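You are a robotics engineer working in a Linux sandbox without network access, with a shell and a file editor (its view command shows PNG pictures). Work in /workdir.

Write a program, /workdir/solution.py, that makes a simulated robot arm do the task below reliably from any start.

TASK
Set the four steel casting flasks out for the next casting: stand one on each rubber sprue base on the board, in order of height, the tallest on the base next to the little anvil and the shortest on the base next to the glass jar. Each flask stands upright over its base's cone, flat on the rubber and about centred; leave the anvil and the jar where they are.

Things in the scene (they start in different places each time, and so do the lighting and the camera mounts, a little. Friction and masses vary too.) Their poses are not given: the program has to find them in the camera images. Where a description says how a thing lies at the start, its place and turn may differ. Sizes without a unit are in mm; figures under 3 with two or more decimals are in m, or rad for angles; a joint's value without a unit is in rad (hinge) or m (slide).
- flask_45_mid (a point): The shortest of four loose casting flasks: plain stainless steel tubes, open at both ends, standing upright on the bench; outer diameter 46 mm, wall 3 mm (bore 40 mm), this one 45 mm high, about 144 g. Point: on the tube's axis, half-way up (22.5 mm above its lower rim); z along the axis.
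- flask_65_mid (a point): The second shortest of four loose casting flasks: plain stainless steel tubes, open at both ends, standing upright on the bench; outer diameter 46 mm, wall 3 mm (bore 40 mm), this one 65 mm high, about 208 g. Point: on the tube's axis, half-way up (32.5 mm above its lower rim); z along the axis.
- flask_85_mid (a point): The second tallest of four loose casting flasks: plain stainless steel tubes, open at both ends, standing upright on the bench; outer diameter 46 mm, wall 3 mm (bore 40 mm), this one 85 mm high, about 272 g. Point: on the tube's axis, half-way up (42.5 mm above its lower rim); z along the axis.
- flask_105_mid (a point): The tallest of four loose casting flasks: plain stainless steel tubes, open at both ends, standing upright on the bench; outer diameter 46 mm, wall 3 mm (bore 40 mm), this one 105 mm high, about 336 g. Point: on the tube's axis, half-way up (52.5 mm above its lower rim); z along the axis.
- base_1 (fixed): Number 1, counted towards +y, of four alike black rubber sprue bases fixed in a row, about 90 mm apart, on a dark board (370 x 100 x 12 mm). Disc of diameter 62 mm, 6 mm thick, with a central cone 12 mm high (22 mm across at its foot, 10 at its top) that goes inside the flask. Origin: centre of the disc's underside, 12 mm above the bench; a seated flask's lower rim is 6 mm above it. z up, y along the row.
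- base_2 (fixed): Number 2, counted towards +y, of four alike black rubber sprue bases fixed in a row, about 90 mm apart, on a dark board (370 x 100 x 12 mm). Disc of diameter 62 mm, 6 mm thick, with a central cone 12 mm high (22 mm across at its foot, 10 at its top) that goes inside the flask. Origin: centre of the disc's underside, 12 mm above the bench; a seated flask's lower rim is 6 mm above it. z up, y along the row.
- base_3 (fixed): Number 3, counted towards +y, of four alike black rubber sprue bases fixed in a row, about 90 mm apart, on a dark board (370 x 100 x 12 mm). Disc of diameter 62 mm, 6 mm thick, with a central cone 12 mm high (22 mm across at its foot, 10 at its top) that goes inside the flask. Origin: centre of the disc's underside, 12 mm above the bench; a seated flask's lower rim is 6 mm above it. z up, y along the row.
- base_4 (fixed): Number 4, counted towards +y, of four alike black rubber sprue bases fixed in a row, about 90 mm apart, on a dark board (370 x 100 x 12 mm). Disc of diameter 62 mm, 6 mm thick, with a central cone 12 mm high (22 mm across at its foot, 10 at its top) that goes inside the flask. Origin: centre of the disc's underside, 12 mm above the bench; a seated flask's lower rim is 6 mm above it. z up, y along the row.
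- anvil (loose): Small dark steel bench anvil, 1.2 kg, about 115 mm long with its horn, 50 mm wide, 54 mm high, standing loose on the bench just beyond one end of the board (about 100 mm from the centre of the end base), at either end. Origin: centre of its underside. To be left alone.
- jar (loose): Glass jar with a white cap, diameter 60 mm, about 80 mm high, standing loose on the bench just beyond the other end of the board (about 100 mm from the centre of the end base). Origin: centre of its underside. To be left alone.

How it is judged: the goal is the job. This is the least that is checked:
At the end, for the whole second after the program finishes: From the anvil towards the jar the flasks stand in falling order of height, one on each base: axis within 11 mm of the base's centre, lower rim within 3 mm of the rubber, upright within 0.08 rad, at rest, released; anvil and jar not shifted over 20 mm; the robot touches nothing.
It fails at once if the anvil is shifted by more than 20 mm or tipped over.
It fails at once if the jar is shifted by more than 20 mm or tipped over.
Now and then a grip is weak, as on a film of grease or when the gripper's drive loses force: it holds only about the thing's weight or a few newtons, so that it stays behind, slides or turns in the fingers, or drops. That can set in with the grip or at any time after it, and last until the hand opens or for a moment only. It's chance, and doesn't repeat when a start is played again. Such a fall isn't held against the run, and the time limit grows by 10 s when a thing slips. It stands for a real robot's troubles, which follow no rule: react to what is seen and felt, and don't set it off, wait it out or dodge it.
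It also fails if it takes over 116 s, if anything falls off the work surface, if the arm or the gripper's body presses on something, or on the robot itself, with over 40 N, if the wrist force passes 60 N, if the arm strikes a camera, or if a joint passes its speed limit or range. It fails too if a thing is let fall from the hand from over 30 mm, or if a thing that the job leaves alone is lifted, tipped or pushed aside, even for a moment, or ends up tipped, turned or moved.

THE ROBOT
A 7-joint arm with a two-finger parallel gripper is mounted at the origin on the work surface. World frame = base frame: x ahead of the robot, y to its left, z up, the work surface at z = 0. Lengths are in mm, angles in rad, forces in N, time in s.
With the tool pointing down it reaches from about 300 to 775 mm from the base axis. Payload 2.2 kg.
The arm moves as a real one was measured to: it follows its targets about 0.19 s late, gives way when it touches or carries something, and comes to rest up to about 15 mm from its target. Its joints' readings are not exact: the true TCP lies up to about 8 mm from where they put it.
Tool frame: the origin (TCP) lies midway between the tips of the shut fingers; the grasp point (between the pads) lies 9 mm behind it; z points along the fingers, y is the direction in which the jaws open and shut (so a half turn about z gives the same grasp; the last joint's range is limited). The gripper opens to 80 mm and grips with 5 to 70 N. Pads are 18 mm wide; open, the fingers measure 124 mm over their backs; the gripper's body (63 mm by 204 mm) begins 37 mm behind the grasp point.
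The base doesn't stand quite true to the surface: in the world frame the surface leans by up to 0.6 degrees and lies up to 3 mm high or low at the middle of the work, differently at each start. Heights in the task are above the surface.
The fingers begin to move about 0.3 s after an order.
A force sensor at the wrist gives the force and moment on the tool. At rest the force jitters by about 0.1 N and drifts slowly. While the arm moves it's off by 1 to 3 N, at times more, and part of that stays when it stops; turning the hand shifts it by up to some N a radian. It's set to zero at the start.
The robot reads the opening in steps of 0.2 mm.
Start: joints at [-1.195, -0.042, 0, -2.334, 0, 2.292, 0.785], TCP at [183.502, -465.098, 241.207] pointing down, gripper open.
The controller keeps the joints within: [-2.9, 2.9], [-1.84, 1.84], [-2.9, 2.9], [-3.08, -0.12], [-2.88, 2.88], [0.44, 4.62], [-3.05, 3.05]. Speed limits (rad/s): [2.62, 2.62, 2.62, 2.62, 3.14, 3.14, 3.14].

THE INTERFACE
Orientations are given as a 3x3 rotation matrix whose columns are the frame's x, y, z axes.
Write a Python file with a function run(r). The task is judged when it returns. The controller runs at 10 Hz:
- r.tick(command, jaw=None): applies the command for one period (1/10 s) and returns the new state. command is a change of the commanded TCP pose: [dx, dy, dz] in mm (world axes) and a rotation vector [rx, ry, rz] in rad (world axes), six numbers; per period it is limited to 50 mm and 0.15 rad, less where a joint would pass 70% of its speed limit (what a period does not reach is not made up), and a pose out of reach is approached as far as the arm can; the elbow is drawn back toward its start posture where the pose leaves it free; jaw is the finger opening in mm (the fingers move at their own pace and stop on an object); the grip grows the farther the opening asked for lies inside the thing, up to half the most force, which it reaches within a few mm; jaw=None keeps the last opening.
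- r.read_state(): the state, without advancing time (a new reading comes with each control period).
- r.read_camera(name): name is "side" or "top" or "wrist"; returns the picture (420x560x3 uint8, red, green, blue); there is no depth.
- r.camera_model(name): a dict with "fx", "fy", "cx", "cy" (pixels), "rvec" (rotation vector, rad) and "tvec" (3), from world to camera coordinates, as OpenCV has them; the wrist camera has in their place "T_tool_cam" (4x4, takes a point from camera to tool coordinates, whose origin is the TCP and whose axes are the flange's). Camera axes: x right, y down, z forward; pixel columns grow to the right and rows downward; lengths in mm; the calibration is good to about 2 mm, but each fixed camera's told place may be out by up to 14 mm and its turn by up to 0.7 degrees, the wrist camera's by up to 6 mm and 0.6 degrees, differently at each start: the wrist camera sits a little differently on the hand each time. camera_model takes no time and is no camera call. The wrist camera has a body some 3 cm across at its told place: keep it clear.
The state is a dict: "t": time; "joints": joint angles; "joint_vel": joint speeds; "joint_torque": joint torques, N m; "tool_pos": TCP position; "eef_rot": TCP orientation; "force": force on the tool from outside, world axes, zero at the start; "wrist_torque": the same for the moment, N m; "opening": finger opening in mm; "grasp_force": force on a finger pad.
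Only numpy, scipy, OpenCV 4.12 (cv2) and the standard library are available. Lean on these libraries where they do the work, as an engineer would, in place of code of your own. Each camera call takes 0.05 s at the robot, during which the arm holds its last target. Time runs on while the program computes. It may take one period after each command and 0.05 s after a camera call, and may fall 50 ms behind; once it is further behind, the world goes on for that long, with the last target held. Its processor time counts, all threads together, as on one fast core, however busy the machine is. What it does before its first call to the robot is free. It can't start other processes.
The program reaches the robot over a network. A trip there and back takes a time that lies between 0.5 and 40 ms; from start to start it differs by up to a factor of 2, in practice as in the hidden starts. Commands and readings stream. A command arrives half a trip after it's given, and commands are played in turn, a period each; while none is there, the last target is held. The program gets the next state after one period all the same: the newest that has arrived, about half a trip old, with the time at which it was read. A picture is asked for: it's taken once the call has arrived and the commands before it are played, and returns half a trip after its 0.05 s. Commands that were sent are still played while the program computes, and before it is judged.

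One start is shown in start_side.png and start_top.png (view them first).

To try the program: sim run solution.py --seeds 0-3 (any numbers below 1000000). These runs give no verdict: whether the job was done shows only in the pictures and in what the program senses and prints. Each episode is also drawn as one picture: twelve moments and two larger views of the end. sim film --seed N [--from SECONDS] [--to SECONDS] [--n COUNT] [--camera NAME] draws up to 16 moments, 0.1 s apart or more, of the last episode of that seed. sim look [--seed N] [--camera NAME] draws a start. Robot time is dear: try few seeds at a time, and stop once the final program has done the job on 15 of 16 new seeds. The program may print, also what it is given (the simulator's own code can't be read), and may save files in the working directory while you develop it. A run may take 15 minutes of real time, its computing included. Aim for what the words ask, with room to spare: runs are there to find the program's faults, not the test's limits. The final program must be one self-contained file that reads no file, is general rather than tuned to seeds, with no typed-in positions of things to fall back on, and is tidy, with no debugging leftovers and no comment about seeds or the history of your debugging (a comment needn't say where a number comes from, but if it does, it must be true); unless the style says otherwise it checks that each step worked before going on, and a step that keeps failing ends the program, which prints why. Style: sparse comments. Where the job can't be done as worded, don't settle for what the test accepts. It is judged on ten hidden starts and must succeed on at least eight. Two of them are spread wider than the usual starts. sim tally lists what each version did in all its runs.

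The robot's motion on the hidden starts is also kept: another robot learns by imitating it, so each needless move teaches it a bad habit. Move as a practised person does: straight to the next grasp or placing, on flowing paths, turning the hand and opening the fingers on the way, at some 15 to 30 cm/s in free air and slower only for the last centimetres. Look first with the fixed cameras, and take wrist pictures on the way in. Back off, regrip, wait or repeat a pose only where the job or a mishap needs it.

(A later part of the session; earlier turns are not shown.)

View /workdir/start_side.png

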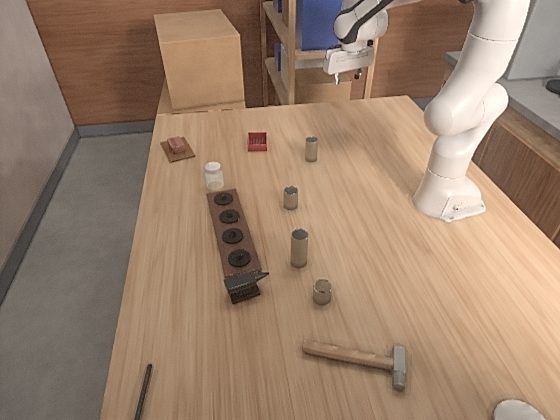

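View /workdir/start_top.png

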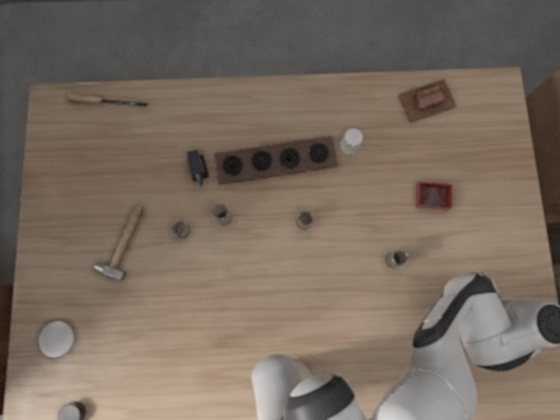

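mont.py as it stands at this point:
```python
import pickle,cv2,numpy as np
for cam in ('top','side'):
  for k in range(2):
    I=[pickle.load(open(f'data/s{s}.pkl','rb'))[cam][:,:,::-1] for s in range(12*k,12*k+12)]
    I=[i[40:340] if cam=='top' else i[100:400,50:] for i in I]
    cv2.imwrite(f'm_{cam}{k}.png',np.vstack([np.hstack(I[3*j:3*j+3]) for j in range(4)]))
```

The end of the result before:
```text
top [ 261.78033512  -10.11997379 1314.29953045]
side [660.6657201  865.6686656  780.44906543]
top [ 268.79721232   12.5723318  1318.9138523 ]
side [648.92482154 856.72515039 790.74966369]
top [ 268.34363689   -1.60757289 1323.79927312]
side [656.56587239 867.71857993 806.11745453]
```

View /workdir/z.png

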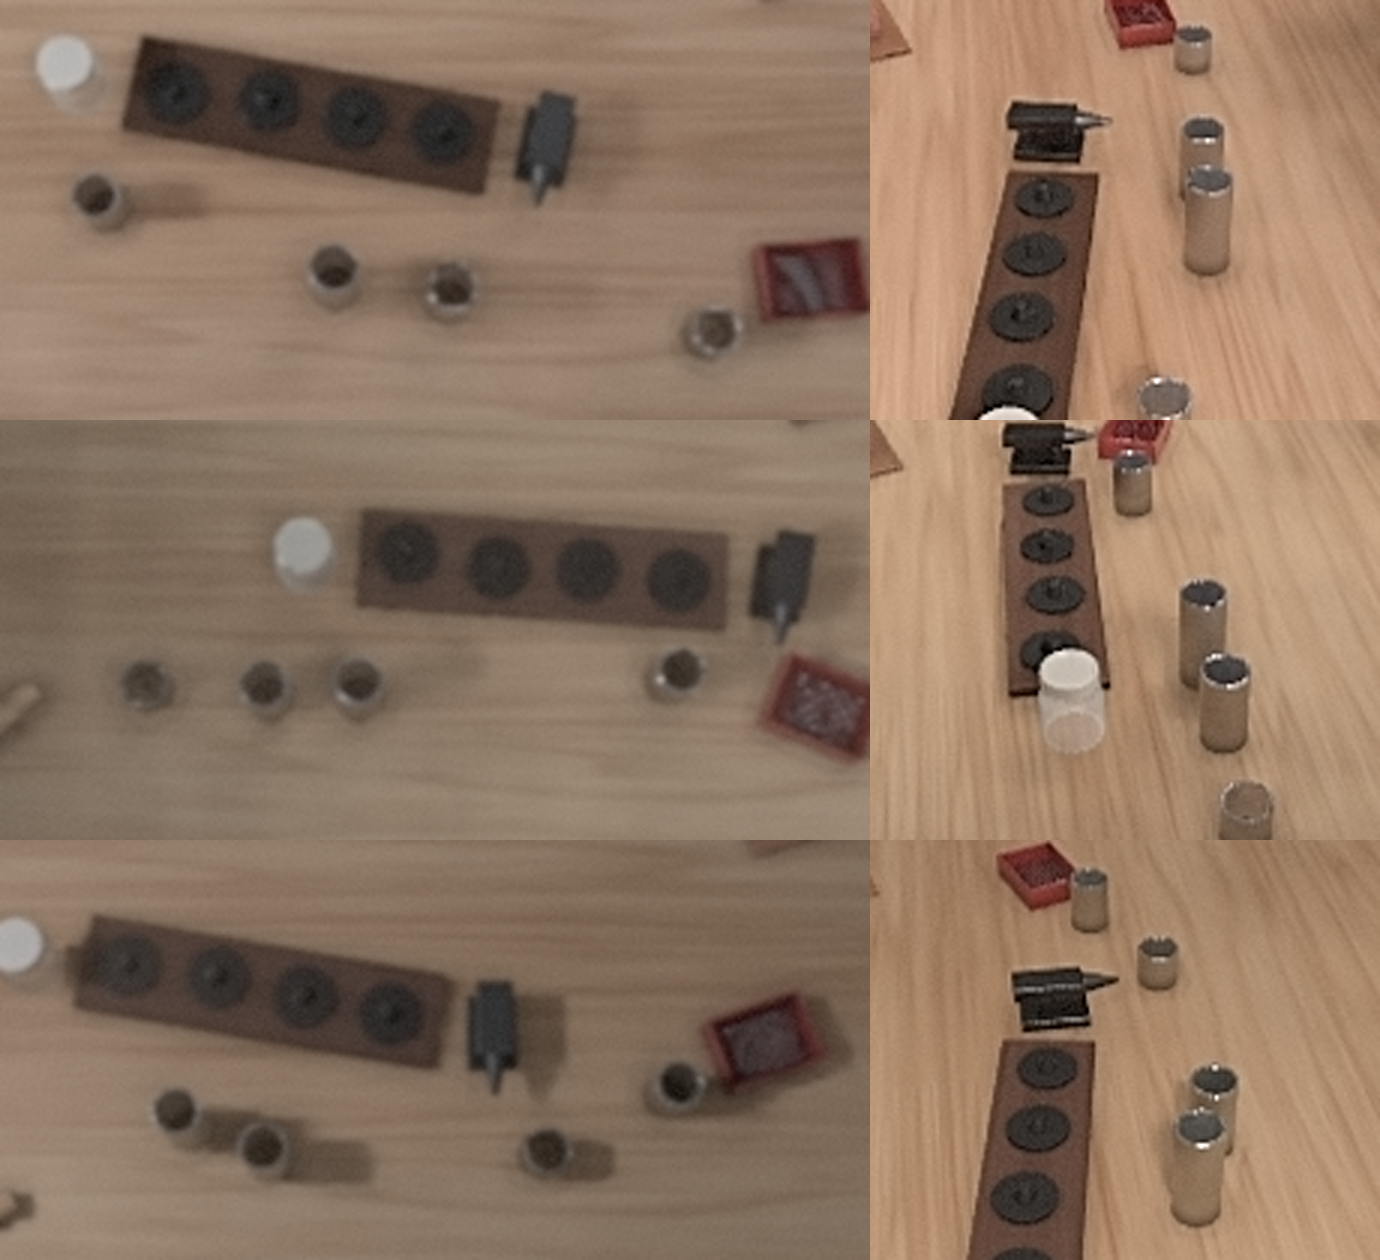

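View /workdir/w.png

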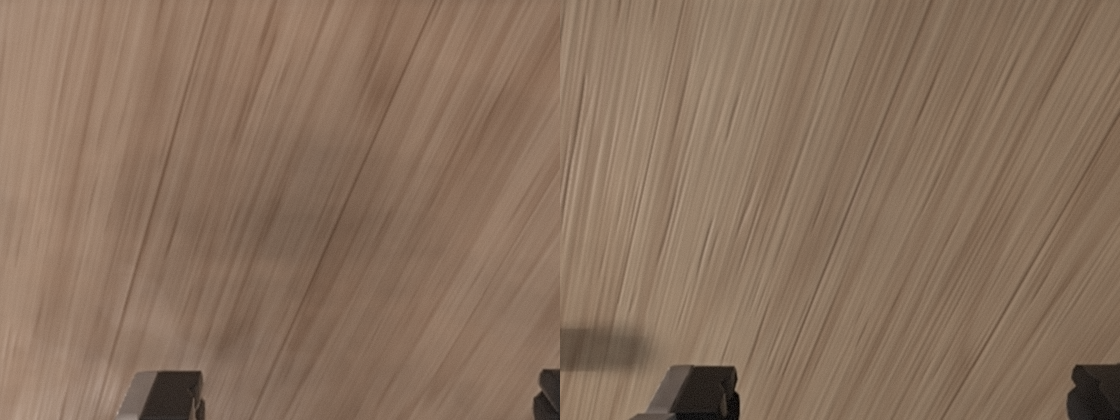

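```bash
cd /workdir; cat > p1.py <<'E'
"""Stand four casting flasks on their sprue bases, tallest by the anvil, shortest by the jar."""
import itertools

import cv2
import numpy as np
from scipy import ndimage
from scipy.optimize import least_squares
from scipy.spatial.transform import Rotation, Slerp

HEIGHTS = (105.0, 85.0, 65.0, 45.0)
R_OUT, R_IN, R_DISC = 23.0, 20.0, 31.0
BOARD_L, BOARD_W, BOARD_TOP, SEAT, PITCH = 370.0, 100.0, 12.0, 18.0, 90.0
UP = np.array([0.0, 0.0, 1.0])


class Failure(Exception):
    pass


def xyz(xy, z):
    xy = np.asarray(xy, float)[..., :2]
    return np.concatenate([xy, np.broadcast_to(z, xy.shape[:-1])[..., None]], -1)


def heading(a):
    return np.stack([np.cos(a), np.sin(a), np.zeros_like(a)], -1)


def grid(*axes):
    return np.stack(np.meshgrid(*axes, indexing="ij"), -1)


def span(half, step):
    return np.arange(-half, half + step / 2, step)


def unit(v):
    return v / np.maximum(np.linalg.norm(v, axis=-1, keepdims=True), 1e-9)


def around(n):
    return heading(np.arange(n) * 2 * np.pi / n)


class View:
    """A picture in log colour with its camera; rot's columns are the camera's axes."""

    def __init__(self, image, model, rot=None, pos=None):
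        if rot is None:
            rot = Rotation.from_rotvec(np.ravel(model["rvec"])).as_matrix().T
            pos = -rot @ np.ravel(model["tvec"])
        self.rot, self.pos = rot, pos
        self.f = np.array([model["fx"], model["fy"]])
        self.c = np.array([model["cx"], model["cy"]])
        self.image = cv2.GaussianBlur(cv2.log(image.astype(np.float32) + 12), (0, 0), 0.7)

    def project(self, points):
        p = (points - self.pos) @ self.rot
        return p[..., :2] / np.maximum(p[..., 2:], 1.0) * self.f + self.c

    def ray(self, pixel):
        return xyz((pixel - self.c) / self.f, 1.0) @ self.rot.T

    def slide(self, point, z):
        """The point at height z on the line of sight through point."""
        return self.pos + (point - self.pos) * (z - self.pos[2]) / (point[2] - self.pos[2])

    def inside(self, pixels, margin=3):
        size = np.array(self.image.shape[1::-1])
        return np.all((pixels >= margin) & (pixels < size - 1 - margin), -1)

    def sample(self, pixels):
        table = pixels.astype(np.float32).reshape(-1, pixels.shape[-2], 2)
        out = cv2.remap(self.image, table, None, cv2.INTER_LINEAR, borderMode=cv2.BORDER_REPLICATE)
        return out.reshape(pixels.shape[:-1] + (3,))

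    def colour(self, points):
        return self.sample(self.project(points))

    def normals(self, points, tangents):
        t = unit(self.project(points + tangents) - self.project(points))
        return t[..., ::-1] * [1, -1]

    def contrast(self, points, tangents, shifts):
        """Colour step across an outline, for each shift of it and each of its points."""
        n = self.normals(points, tangents)
        pixels = self.project(points + shifts[:, None])
        return self.sample(pixels + n) - self.sample(pixels - n)


def warmth(colour):
    return colour[..., 0] - colour[..., 2]


def board_outline(pose, grow):
    along, across = heading(pose[..., 2:] + np.pi / 2), heading(pose[..., 2:])
    u, v = np.linspace(-170, 170, 18), np.linspace(-40, 40, 7)
    a, b = BOARD_L / 2 + grow, BOARD_W / 2 + grow
    uv = np.vstack([grid(u, [-b, b]).reshape(-1, 2), grid([-a, a], v).reshape(-1, 2)])
    return xyz(pose, BOARD_TOP)[..., None, :] + uv[:, :1] * along + uv[:, 1:] * across


def fit_board(view, pose):
    for reach, step, gap in ((42, 6, 8), (6, 1.5, 4)):
        poses = pose + grid(span(reach, step), span(reach, step), span(3, 1) * step / 250).reshape(-1, 3)
        step_up = view.colour(board_outline(poses, gap)) - view.colour(board_outline(poses, -gap))
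        score = np.tanh(step_up[..., 1] / 0.8).mean(1)
        pose = poses[score.argmax()]
    return pose, score.max()


def find_board(top):
    """Centre and turn of the dark board."""
    cell = 6.0
    plane = grid(np.arange(150, 950, cell), span(600, cell))
    shade = top.colour(xyz(plane, BOARD_TOP))[..., 1].copy()
    patch = grid(span(210, cell), span(210, cell))
    best = (-np.inf, None)
    for turn in span(0.9, 0.06):
        beyond = np.maximum(abs(patch @ heading(turn)[:2]) - BOARD_W / 2,
                            abs(patch @ heading(turn + np.pi / 2)[:2]) - BOARD_L / 2)
        inner, outer = beyond < 0, (beyond > 0) & (beyond < 18)
        score = cv2.filter2D(shade, -1, (outer / outer.sum() - inner / inner.sum()).astype(np.float32))
        if score.max() > best[0]:
            best = score.max(), np.append(plane.reshape(-1, 2)[score.argmax()], turn)
    pose, score = fit_board(top, best[1])
    if score < 0.15:
        raise Failure("the board is not to be seen")
    return pose


def find_bases(top, board):
    """The four seats from the anvil's end to the jar's, and the places of anvil and jar."""
    along = heading(board[2] + np.pi / 2)
    shifts = xyz(grid(span(13, 1), span(13, 1)).reshape(-1, 2), 0.0)
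    seats = []
    for k in span(1.5, 1):
        centres = xyz(board, SEAT) + k * PITCH * along + shifts
        step = (top.colour(centres[:, None] + (R_DISC + 4) * around(24))
                - top.colour(centres[:, None] + (R_DISC - 4) * around(24)))
        seats.append(centres[np.tanh((step[..., 0] + warmth(step)) / 0.4).mean(1).argmax()])
    ends = [seats[0] - 100 * along, seats[3] + 100 * along]
    shade = [np.median(top.colour(xyz(end, 60.0) + 1.5 * shifts)) for end in ends]
    if abs(shade[0] - shade[1]) < 0.15:
        raise Failure("cannot tell the anvil from the jar")
    order = 1 if shade[0] < shade[1] else -1
    return seats[::order], *ends[::order]


def tube_outline(view, foot, height):
    """Points and tangents of a standing tube's visible edges: bore, far rim, sides, foot."""
    toward = view.pos - foot
    a = np.arctan2(toward[1], toward[0])
    half = np.arccos(min(R_OUT / np.hypot(*toward[:2]), 1.0))

    def arc(radius, z, angles):
        return foot + z * UP + radius * heading(a + angles), heading(a + angles - np.pi / 2)

    levels = np.linspace(0.1, 0.9, 6)[:, None] * height * UP
    sides = (np.vstack([foot + R_OUT * heading(a + s * half) + levels for s in (1, -1)]),
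             np.repeat([-UP, UP], 6, 0))
    return [arc(R_IN, height, np.arange(16) * np.pi / 8), arc(R_OUT, height, np.pi + span(1.4, 0.4)),
            sides, arc(R_OUT, 0.0, span(1.05, 0.3))]


def tube_scores(view, foot, height, shifts, weights):
    total = 0.0
    for weight, (points, tangents) in zip(weights, tube_outline(view, foot, height)):
        if weight:
            step = view.contrast(points, tangents, shifts)[..., 0]
            total = total + weight * np.tanh(np.maximum(step, -0.3 * step) / 0.25).mean(1)
    return total / sum(weights)


def dark_spots(top, count):
    """Places of small round dark patches, as a bore makes from above."""
    cell = 4.0
    plane = xyz(grid(np.arange(100, 820, cell), span(620, cell)), 75.0)
    shade = cv2.GaussianBlur(top.colour(plane)[..., 0], (0, 0), 1.0)
    ring = np.sort([np.roll(shade, np.rint(d[:2] * 34 / cell).astype(int), (0, 1)) for d in around(12)], 0)
    score = ring[2:6].mean(0) - cv2.blur(shade, (7, 7))
    reach = np.hypot(plane[..., 0], plane[..., 1])
    peaks = (score == ndimage.maximum_filter(score, 11)) & (score > 0.05) & (reach > 250) & (reach < 820)
    return plane[peaks][np.argsort(-score[peaks])[:count]]


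def match_tube(top, side, spot, height):
    """How well both fixed cameras show a tube of this height at the spot, and where its foot is."""
    foot = xyz(top.slide(spot, height), 0.0)
    shifts = xyz(grid(span(8, 2), span(8, 2)).reshape(-1, 2), 0.0)
    above = tube_scores(top, foot, height, shifts, (2, 1, 0, 1))
    foot = foot + shifts[above.argmax()]
    shifts = xyz(grid(span(12, 1.5), span(24, 2)).reshape(-1, 2), 0.0)
    beside = tube_scores(side, foot, height, shifts, (1, 1, 1, 1))
    beside -= 0.015 * ((shifts[:, :2] / [6, 10]) ** 2).sum(1)
    return min(above.max(), beside.max()) + beside.max(), foot, above.max(), beside.max(), shifts[beside.argmax()]


def on_board(point, board, margin):
    d = xyz(point, 0.0) - xyz(board, 0.0)
    return (abs(d @ heading(board[2])) < BOARD_W / 2 + margin
            and abs(d @ heading(board[2] + np.pi / 2)) < BOARD_L / 2 + margin)
E
cat > t1.py <<'E'
from p1 import *
import pickle,time
np.set_printoptions(precision=2,suppress=True,linewidth=160)
cv2.setNumThreads(1)
ims=[]
for s in range(30):
    d=pickle.load(open(f'data/s{s}.pkl','rb'));t=time.process_time()
    top,side=View(d['top'],d['top_m']),View(d['side'],d['side_m'])
    b=find_board(top);b2,sc=fit_board(side,b)
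    side.pos=side.pos+xyz(b-b2,0.)
    seats,an,jar=find_bases(top,b)
    sp=[p for p in dark_spots(top,16) if not on_board(top.slide(p,SEAT),b,0) and np.hypot(*(p-an)[:2])>45][:8]
    M=[[match_tube(top,side,p,h) for h in HEIGHTS] for p in sp]
    S=np.array([[m[0] for m in r] for r in M])
    P=sorted(itertools.permutations(range(len(sp)),4),key=lambda p:-S[p,range(4)].sum())
    print(s,b,b2-b,'%.2f'%sc,'t %.2f'%(time.process_time()-t),P[0],'margin %.2f'%(S[P[0],range(4)].sum()-S[P[1],range(4)].sum()),'other',np.delete(S,P[0],0).max(1))
    im=cv2.resize(d['side'][:,:,::-1],None,fx=2,fy=2)
    for k,i in enumerate(P[0]):
        m=M[i][k];print('     ',S[i],m[1],'%.2f %.2f'%m[2:4],m[4])
        for pts,_ in tube_outline(side,m[1]+m[4],HEIGHTS[k]):
            for p in side.project(pts): cv2.circle(im,tuple(np.rint(p*2+.5).astype(int)),1,[(0,0,255),(0,255,0),(255,0,0),(0,255,255)][k],-1)
        cv2.circle(im,tuple(np.rint(side.project(seats[k])*2).astype(int)),3,[(0,0,255),(0,255,0),(255,0,0),(0,255,255)][k],-1)
    ims.append(im[220:660,380:800])
for k in range(2): cv2.imwrite(f'o{k}.png',np.vstack([np.hstack(ims[15*k+5*j:15*k+5*j+5]) for j in range(3)]))
E
OMP_NUM_THREADS=1 python3 t1.py
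```

View /workdir/o0.png

```text
0 [657.   46.5  -0.2] [-10.5   18.     0.01] 0.62 t 0.17 (0, 2, 1, 7) margin 0.50 other [0.08 0.07 0.22 0.08]
      [1.22 0.81 0.79 0.7 ] [482.62  21.27   0.  ] 0.70 0.61 [ 0. -8.  0.]
      [1.01 1.22 1.04 0.66] [466.37 -87.37   0.  ] 0.55 0.67 [ 3. -6.  0.]
      [0.62 0.84 1.16 0.72] [562.41 250.08   0.  ] 0.69 0.58 [ -1.5 -12.    0. ]
      [0.32 0.44 0.76 1.32] [ 427.83 -337.69    0.  ] 0.58 0.74 [ 6. -2.  0.]
1 [634.5  154.5    0.18] [ 12.   -12.    -0.01] 0.52 t 0.17 (5, 0, 3, 4) margin 0.03 other [0.1  0.08 0.08 0.07]
      [1.42 1.2  0.88 0.66] [503.61 347.66   0.  ] 0.62 0.81 [-1.5 -2.   0. ]
      [0.65 1.13 1.56 1.07] [ 392.83 -170.57    0.  ] 0.70 0.56 [ 4.5 18.   0. ]
      [0.28 0.32 0.78 1.11] [630.99 -78.73   0.  ] 0.50 0.39 [10.5 12.   0. ]
      [0.44 0.57 0.94 1.49] [553.15  32.49   0.  ] 0.72 0.77 [ 1.5 -4.   0. ]
2 [666.    88.5   -0.17] [ -6.   -37.5    0.01] 0.55 t 0.17 (1, 4, 3, 0) margin 0.00 other [0.08 0.06 0.07 0.17]
      [0.54 0.53 0.49 0.73] [466.74 203.41   0.  ] 0.74 0.27 [ 1.5 -4.   0. ]
      [0.05 0.16 0.17 0.12] [ 263.83 -563.42    0.  ] 0.71 0.08 [ 0. 10.  0.]
      [0.46 0.49 0.55 0.51] [ 429.37 -100.94    0.  ] 0.69 0.27 [ 1.5 -2.   0. ]
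      [0.29 0.26 0.43 0.96] [391.27 282.2    0.  ] 0.75 0.48 [-6. 12.  0.]
3 [672.   -70.5    0.04] [ 0.    3.   -0.01] 0.54 t 0.17 (1, 4, 0, 3) margin 0.40 other [0.19 0.05 0.39 0.08]
      [1.51 1.06 0.93 0.86] [517.51 111.33   0.  ] 0.76 0.75 [1.5 8.  0. ]
      [0.88 1.52 1.1  0.92] [ 569.46 -269.81    0.  ] 0.74 0.78 [-1.5 -2.   0. ]
      [0.55 0.73 1.29 1.03] [370.93 328.54   0.  ] 0.73 0.64 [ 0. 12.  0.]
      [0.35 0.44 1.01 1.15] [632.68 167.62   0.  ] 0.57 0.58 [1.5 4.  0. ]
4 [661.5  -64.5   -0.18] [18.   18.    0.02] 0.47 t 0.18 (3, 0, 1, 4) margin 0.82 other [0.07 0.08 0.08 0.11]
      [1.08 0.62 0.24 0.14] [554.37 232.33   0.  ] 0.69 0.54 [ -7.5 -14.    0. ]
      [0.98 1.39 0.86 0.85] [ 392.86 -160.7     0.  ] 0.68 0.71 [ -1.5 -18.    0. ]
      [0.58 1.03 1.31 0.69] [431.46  86.68   0.  ] 0.71 0.66 [ -4.5 -16.    0. ]
      [0.47 0.6  0.99 1.36] [540.86   2.03   0.  ] 0.70 0.68 [ -3. -14.   0.]
5 [648.   27.   -0.1] [ 7.5  16.5   0.01] 0.61 t 0.17 (2, 5, 0, 1) margin 0.69 other [0.13 0.3  0.05 0.09]
      [1.55 1.1  0.91 0.82] [ 495.92 -173.53    0.  ] 0.77 0.78 [ 1.5 -2.   0. ]
      [1.12 1.4  0.99 0.8 ] [561.46 182.55   0.  ] 0.61 0.79 [ -1.5 -10.    0. ]
      [0.85 0.98 1.28 0.96] [510.09 -76.68   0.  ] 0.78 0.64 [ 0. -8.  0.]
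      [0.57 0.63 1.08 1.46] [430.24 106.3    0.  ] 0.71 0.74 [ -4.5 -12.    0. ]
6 [666.    -1.5   -0.04] [ 3.   16.5  -0.01] 0.47 t 0.16 (3, 2, 0, 6) margin 0.02 other [0.18 0.1  0.09 0.16]
      [1.41 0.94 0.83 0.59] [451.82 187.25   0.  ] 0.64 0.77 [ 1.5 -4.   0. ]
      [1.   1.3  0.85 0.67] [ 448.67 -123.06    0.  ] 0.56 0.74 [-1.5 -8.   0. ]
      [0.09 0.14 0.15 0.1 ] [  98.59 -362.85    0.  ] 0.29 0.07 [ 1.5 -6.   0. ]
      [0.55 0.69 0.97 1.28] [495.04  -8.14   0.  ] 0.57 0.72 [ 1.5 -6.   0. ]
7 [675.    -1.5   -0.11] [ 6.   10.5   0.01] 0.56 t 0.17 (7, 0, 2, 4) margin 0.94 other [0.15 0.07 0.08 0.08]
      [1.4  0.9  0.73 0.23] [557.73 229.95   0.  ] 0.64 0.76 [-3. -6.  0.]
      [1.11 1.58 1.08 1.06] [563.24  15.76   0.  ] 0.76 0.82 [ 0. -4.  0.]
      [0.64 1.05 1.49 0.93] [437.69 -18.05   0.  ] 0.68 0.81 [ 0. -4.  0.]
      [0.44 0.62 1.08 1.47] [ 461.56 -196.42    0.  ] 0.66 0.81 [-1.5 -6.   0. ]
8 [609.   142.5    0.11] [ -6.   -12.     0.01] 0.47 t 0.17 (2, 1, 7, 5) margin 0.81 other [0.09 0.06 0.11 0.07]
      [1.35 0.83 0.75 0.68] [ 426.33 -112.89    0.  ] 0.63 0.73 [-4.5 -4.   0. ]
      [0.86 1.25 0.73 0.68] [371.22 240.2    0.  ] 0.61 0.64 [-4.5  2.   0. ]
      [0.52 1.03 1.32 0.73] [ 465.51 -258.15    0.  ] 0.60 0.72 [-3. -6.  0.]
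      [0.29 0.38 0.69 1.03] [597.59 -98.53   0.  ] 0.51 0.52 [ 1.5 -2.   0. ]
9 [613.5   30.     0.11] [-4.5  34.5   0.01] 0.48 t 0.16 (2, 0, 4, 1) margin 0.47 other [0.12 0.07 0.09 0.06]
      [0.93 0.53 0.33 0.36] [371.4  340.12   0.  ] 0.68 0.47 [ -3. -20.   0.]
      [0.71 1.07 0.86 0.88] [513.99 -95.11   0.  ] 0.77 0.54 [ 1.5 -6.   0. ]
      [0.44 0.69 1.01 0.93] [ 499.82 -246.07    0.  ] 0.74 0.51 [3. 0. 0.]
      [0.53 0.58 0.9  1.3 ] [489.27 120.36   0.  ] 0.72 0.65 [ -1.5 -12.    0. ]
10 [649.5  -42.    -0.15] [ 6.   27.    0.01] 0.44 t 0.17 (1, 6, 7, 4) margin 0.48 other [0.05 0.05 0.08 0.06]
      [1.1  0.59 0.59 0.29] [487.19  75.93   0.  ] 0.70 0.55 [ -3. -10.   0.]
      [0.83 1.09 0.85 0.77] [ 536.02 -349.31    0.  ] 0.66 0.54 [ 0. -4.  0.]
      [0.41 0.98 1.22 0.61] [429.13 -24.13   0.  ] 0.57 0.65 [ -1.5 -12.    0. ]
      [0.48 0.49 0.76 0.99] [523.48 207.01   0.  ] 0.67 0.50 [ -4.5 -12.    0. ]
11 [588.   -91.5   -0.19] [34.5  -4.5   0.01] 0.43 t 0.16 (6, 0, 2, 4) margin 0.28 other [0.08 0.07 0.04 0.08]
      [0.4  0.36 0.33 0.24] [425.33 353.54   0.  ] 0.38 0.20 [-3.  8.  0.]
      [0.92 1.16 0.71 0.64] [392.76 273.85   0.  ] 0.72 0.58 [-4.5  2.   0. ]
      [0.79 0.81 1.23 0.8 ] [ 381.11 -205.65    0.  ] 0.68 0.62 [-3. -2.  0.]
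      [0.49 0.58 0.8  1.26] [498.    36.75   0.  ] 0.69 0.63 [-3. -2.  0.]
12 [660.    12.    -0.14] [10.5   6.    0.02] 0.26 t 0.17 (3, 0, 5, 1) margin 0.54 other [0.06 0.33 0.12 0.07]
      [1.18 0.9  0.82 0.58] [538.89 -87.35   0.  ] 0.61 0.59 [  0. -18.   0.]
      [0.83 1.09 0.54 0.34] [329.33 363.25   0.  ] 0.70 0.55 [-10.5 -12.    0. ]
      [0.56 1.23 1.23 0.74] [ 471.79 -175.59    0.  ] 0.66 0.62 [ -1.5 -20.    0. ]
      [0.34 0.45 0.89 1.19] [528.82  93.68   0.  ] 0.66 0.59 [ -1.5 -12.    0. ]
13 [582.  112.5  -0.1] [-19.5   -7.5    0.01] 0.50 t 0.17 (7, 0, 1, 2) margin 0.04 other [0.12 0.09 0.08 0.07]
      [0.14 0.15 0.16 0.15] [484.89 425.77   0.  ] 0.31 0.07 [-1.5  6.   0. ]
      [0.9  1.33 0.81 0.88] [462.55  17.88   0.  ] 0.63 0.70 [  0. -10.   0.]
      [0.62 0.89 1.31 0.8 ] [439.26 167.29   0.  ] 0.63 0.68 [ 1.5 -6.   0. ]
      [0.54 0.6  0.82 1.31] [431.6  276.34   0.  ] 0.65 0.66 [ 0. -6.  0.]
14 [655.5  -18.     0.16] [ 16.5 -12.    0. ] 0.50 t 0.16 (1, 4, 0, 3) margin 0.46 other [0.98 0.13 0.06 0.06]
      [1.32 0.91 0.76 0.67] [388.89 338.13   0.  ] 0.69 0.66 [-1.5  2.   0. ]
      [0.82 1.36 0.96 0.9 ] [ 448.52 -235.96    0.  ] 0.70 0.68 [-1.5  2.   0. ]
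      [0.65 0.97 1.53 0.91] [ 528.09 -179.56    0.  ] 0.74 0.79 [-3. -2.  0.]
      [0.56 0.72 0.9  1.44] [395.21 177.74   0.  ] 0.68 0.76 [1.5 2.  0. ]
15 [562.5  -13.5   -0.18] [-3.  13.5  0. ] 0.59 t 0.17 (7, 1, 3, 0) margin 0.00 other [0.17 0.1  0.07 0.1 ]
      [0.17 0.21 0.2  0.17] [427.52 380.59   0.  ] 0.28 0.09 [1.5 6.  0. ]
      [0.75 1.24 0.94 0.91] [442.47 -93.23   0.  ] 0.61 0.64 [ 0. -2.  0.]
      [0.41 1.02 1.23 0.89] [ 393.11 -237.85    0.  ] 0.58 0.65 [1.5 0.  0. ]
      [0.45 0.49 0.64 1.16] [452.86  63.5    0.  ] 0.57 0.58 [ 3. -4.  0.]
16 [612.     4.5   -0.06] [22.5   7.5   0.01] 0.47 t 0.16 (5, 0, 1, 2) margin 0.50 other [0.11 0.1  0.05 0.14]
      [1.37 0.87 0.7  0.73] [ 337.75 -328.22    0.  ] 0.65 0.72 [ -3. -18.   0.]
      [0.91 1.27 0.84 0.68] [503.95 204.31   0.  ] 0.73 0.64 [-6. -8.  0.]
      [0.41 1.22 1.28 0.66] [459.67 104.9    0.  ] 0.72 0.64 [ -3. -10.   0.]
      [0.36 0.51 1.13 1.5 ] [ 487.58 -188.16    0.  ] 0.74 0.76 [ -3. -14.   0.]
17 [ 592.5  -145.5    -0.06] [ 16.5  -12.     0.02] 0.41 t 0.18 (3, 2, 0, 6) margin 0.38 other [0.11 0.06 0.08 0.1 ]
      [1.27 0.85 0.74 0.53] [461.29  33.53   0.  ] 0.54 0.74 [ -4.5 -10.    0. ]
      [1.02 1.34 0.84 0.72] [460.46 123.1    0.  ] 0.60 0.74 [ -7.5 -10.    0. ]
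      [0.91 0.98 1.38 1.22] [ 483.7  -268.26    0.  ] 0.67 0.71 [ -1.5 -14.    0. ]
      [0.68 0.71 0.92 1.15] [466.61 241.39   0.  ] 0.55 0.60 [-7.5 -8.   0. ]
18 [670.5   28.5   -0.17] [ 0. 18.  0.] 0.52 t 0.17 (2, 0, 4, 1) margin 0.66 other [0.08 0.35 0.1  0.07]
      [1.5  0.94 0.9  0.78] [ 490.1  -164.26    0.  ] 0.74 0.76 [ 3. -2.  0.]
      [0.65 0.99 0.75 0.66] [509.91 210.21   0.  ] 0.74 0.50 [-1.5 -4.   0. ]
      [0.62 0.76 1.41 0.9 ] [ 407.2  -147.09    0.  ] 0.69 0.71 [ 1.5 -2.   0. ]
      [0.36 0.6  0.81 1.32] [540.76 141.55   0.  ] 0.71 0.66 [ 1.5 -8.   0. ]
19 [628.5  109.5   -0.17] [ 9.   -6.   -0.01] 0.56 t 0.17 (2, 6, 0, 1) margin 0.63 other [0.19 0.09 0.06 0.31]
      [1.28 0.78 0.71 0.56] [488.63 179.54   0.  ] 0.67 0.64 [-1.5 -6.   0. ]
      [1.   1.19 1.07 0.84] [456.47  97.22   0.  ] 0.53 0.66 [ 0. -2.  0.]
      [0.57 0.89 1.41 0.96] [ 526.02 -294.33    0.  ] 0.69 0.71 [-1.5 -8.   0. ]
      [0.47 0.65 1.15 1.53] [ 464.51 -170.      0.  ] 0.70 0.84 [-1.5 -6.   0. ]
20 [592.5  102.     0.02] [15.   15.   -0.01] 0.52 t 0.16 (1, 2, 0, 7) margin 0.07 other [0.11 0.1  0.07 0.28]
      [1.03 0.7  0.75 0.57] [433.9  -14.84   0.  ] 0.71 0.51 [  1.5 -12.    0. ]
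      [0.71 1.16 0.82 0.84] [486.22 157.     0.  ] 0.71 0.58 [ 1.5 -6.   0. ]
      [0.5  0.6  1.08 0.73] [407.15 148.91   0.  ] 0.72 0.54 [ 1.5 -8.   0. ]
      [0.11 0.12 0.15 0.25] [354.02 449.83   0.  ] 0.32 0.12 [ 0. 10.  0.]
21 [601.5  -54.    -0.17] [-22.5    9.     0.01] 0.56 t 0.17 (5, 1, 4, 3) margin 0.84 other [0.09 0.25 0.06 0.37]
      [1.36 0.83 0.61 0.41] [543.63 248.62   0.  ] 0.67 0.69 [ -1.5 -12.    0. ]
      [0.96 1.39 0.82 0.75] [416.93 155.     0.  ] 0.66 0.74 [  1.5 -14.    0. ]
      [0.69 1.09 1.51 1.1 ] [493.64 -60.76   0.  ] 0.68 0.83 [  0. -12.   0.]
      [0.22 0.51 1.07 1.5 ] [ 335.2  -318.11    0.  ] 0.65 0.85 [  0. -10.   0.]
22 [613.5   55.5    0.05] [ 0. 15.  0.] 0.37 t 0.17 (2, 1, 3, 5) margin 0.88 other [0.18 0.09 0.08 0.06]
      [1.32 0.83 0.74 0.6 ] [482.04 -83.95   0.  ] 0.69 0.66 [  1.5 -10.    0. ]
      [0.84 1.23 0.69 0.55] [464.17 247.96   0.  ] 0.74 0.62 [  0. -10.   0.]
      [0.4  0.84 1.36 0.83] [ 401.27 -243.95    0.  ] 0.69 0.68 [  3. -10.   0.]
      [0.4  0.47 0.87 1.23] [471.48 135.11   0.  ] 0.68 0.61 [  0. -12.   0.]
23 [658.5  -52.5   -0.16] [1.5  7.5  0.02] 0.53 t 0.17 (4, 1, 0, 5) margin 0.76 other [0.08 0.1  0.07 0.05]
      [1.43 1.   0.85 0.81] [ 470.87 -220.39    0.  ] 0.67 0.76 [ 4.5 -6.   0. ]
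      [1.01 1.35 0.79 0.68] [341.33 277.9    0.  ] 0.63 0.72 [-6. -6.  0.]
      [0.62 0.96 1.44 0.86] [447.49  62.4    0.  ] 0.70 0.74 [ 0. -6.  0.]
      [0.41 0.59 1.02 1.39] [ 403.42 -117.15    0.  ] 0.61 0.78 [  3. -10.   0.]
24 [672. -39.  -0.] [ 19.5  -21.     0.01] 0.60 t 0.17 (6, 0, 5, 7) margin 0.65 other [0.13 0.07 0.09 0.05]
      [1.07 0.89 0.78 0.68] [ 454.99 -266.8     0.  ] 0.60 0.54 [-1.5 -8.   0. ]
      [0.84 1.31 0.84 0.61] [460.3  289.84   0.  ] 0.73 0.66 [-3. -4.  0.]
      [0.61 0.99 1.39 0.85] [457.64  26.01   0.  ] 0.62 0.77 [-1.5 -6.   0. ]
      [0.41 0.56 0.85 1.25] [540.84 214.47   0.  ] 0.64 0.63 [-1.5 -4.   0. ]
25 [631.5   33.    -0.04] [10.5  18.   -0.02] 0.50 t 0.16 (2, 0, 1, 3) margin 0.93 other [0.08 0.08 0.34 0.08]
      [1.31 0.76 0.67 0.55] [ 398.51 -136.72    0.  ] 0.58 0.73 [ -7.5 -10.    0. ]
      [1.03 1.41 0.85 0.69] [412.74 121.03   0.  ] 0.66 0.74 [-3. -6.  0.]
      [0.59 1.01 1.4  0.76] [491.86 -86.65   0.  ] 0.68 0.72 [ -4.5 -10.    0. ]
      [0.38 0.52 0.83 1.29] [520.26 141.4    0.  ] 0.63 0.65 [ 3. -4.  0.]
26 [552.    84.     0.07] [25.5  19.5   0.01] 0.58 t 0.16 (0, 1, 2, 5) margin 0.24 other [0.15 0.09 0.19 0.1 ]
      [1.4  1.07 1.02 0.89] [433.94 115.85   0.  ] 0.70 0.70 [  0. -12.   0.]
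      [1.09 1.47 1.09 1.12] [454.55 -87.1    0.  ] 0.66 0.81 [  0. -12.   0.]
      [0.6  0.85 1.39 1.09] [ 493.7  -292.49    0.  ] 0.65 0.74 [  4.5 -10.    0. ]
      [0.23 0.21 0.27 0.41] [343.77 515.5    0.  ] 0.42 0.21 [6. 2. 0.]
27 [675.    34.5   -0.07] [-19.5   16.5   -0.01] 0.49 t 0.17 (6, 3, 5, 7) margin 0.54 other [0.1  0.33 0.06 0.06]
      [1.32 0.98 0.78 0.74] [ 374.86 -230.01    0.  ] 0.55 0.78 [0. 0. 0.]
      [1.04 1.3  1.02 0.91] [450.35  91.43   0.  ] 0.51 0.79 [ 1.5 -6.   0. ]
      [0.45 0.77 1.03 0.67] [459.68 286.06   0.  ] 0.50 0.53 [ 4.5 -6.   0. ]
      [0.5  0.54 0.95 1.23] [ 471.33 -219.61    0.  ] 0.51 0.72 [-1.5 -4.   0. ]
28 [642.   -30.    -0.17] [ 1.5  -4.5  -0.01] 0.45 t 0.16 (7, 6, 2, 5) margin 0.00 other [0.05 0.1  0.09 0.09]
      [1.17 0.91 0.83 0.82] [429.88 195.47   0.  ] 0.45 0.72 [1.5 0.  0. ]
      [0.97 1.27 0.97 0.93] [428.66 -39.64   0.  ] 0.48 0.79 [ 0. -2.  0.]
      [0.05 0.09 0.06 0.03] [ 195.44 -455.55    0.  ] 0.45 0.03 [-1.5 -2.   0. ]
      [0.5  0.68 0.76 0.85] [648.86 212.62   0.  ] 0.45 0.42 [ 9. -2.  0.]
29 [655.5  -70.5   -0.08] [ 1.5  24.   -0.01] 0.48 t 0.16 (1, 0, 3, 6) margin 0.60 other [0.06 0.14 0.06 0.06]
      [1.24 0.83 0.74 0.61] [545.31  43.02   0.  ] 0.72 0.62 [ 1.5 -6.   0. ]
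      [0.61 1.13 0.7  0.68] [428.78 142.86   0.  ] 0.69 0.57 [ 3. -6.  0.]
      [0.77 0.67 0.97 0.84] [ 511.87 -288.37    0.  ] 0.68 0.49 [-1.5 -4.   0. ]
      [0.43 0.45 0.73 1.21] [423.48 -35.07   0.  ] 0.64 0.60 [ 0. -8.  0.]
```

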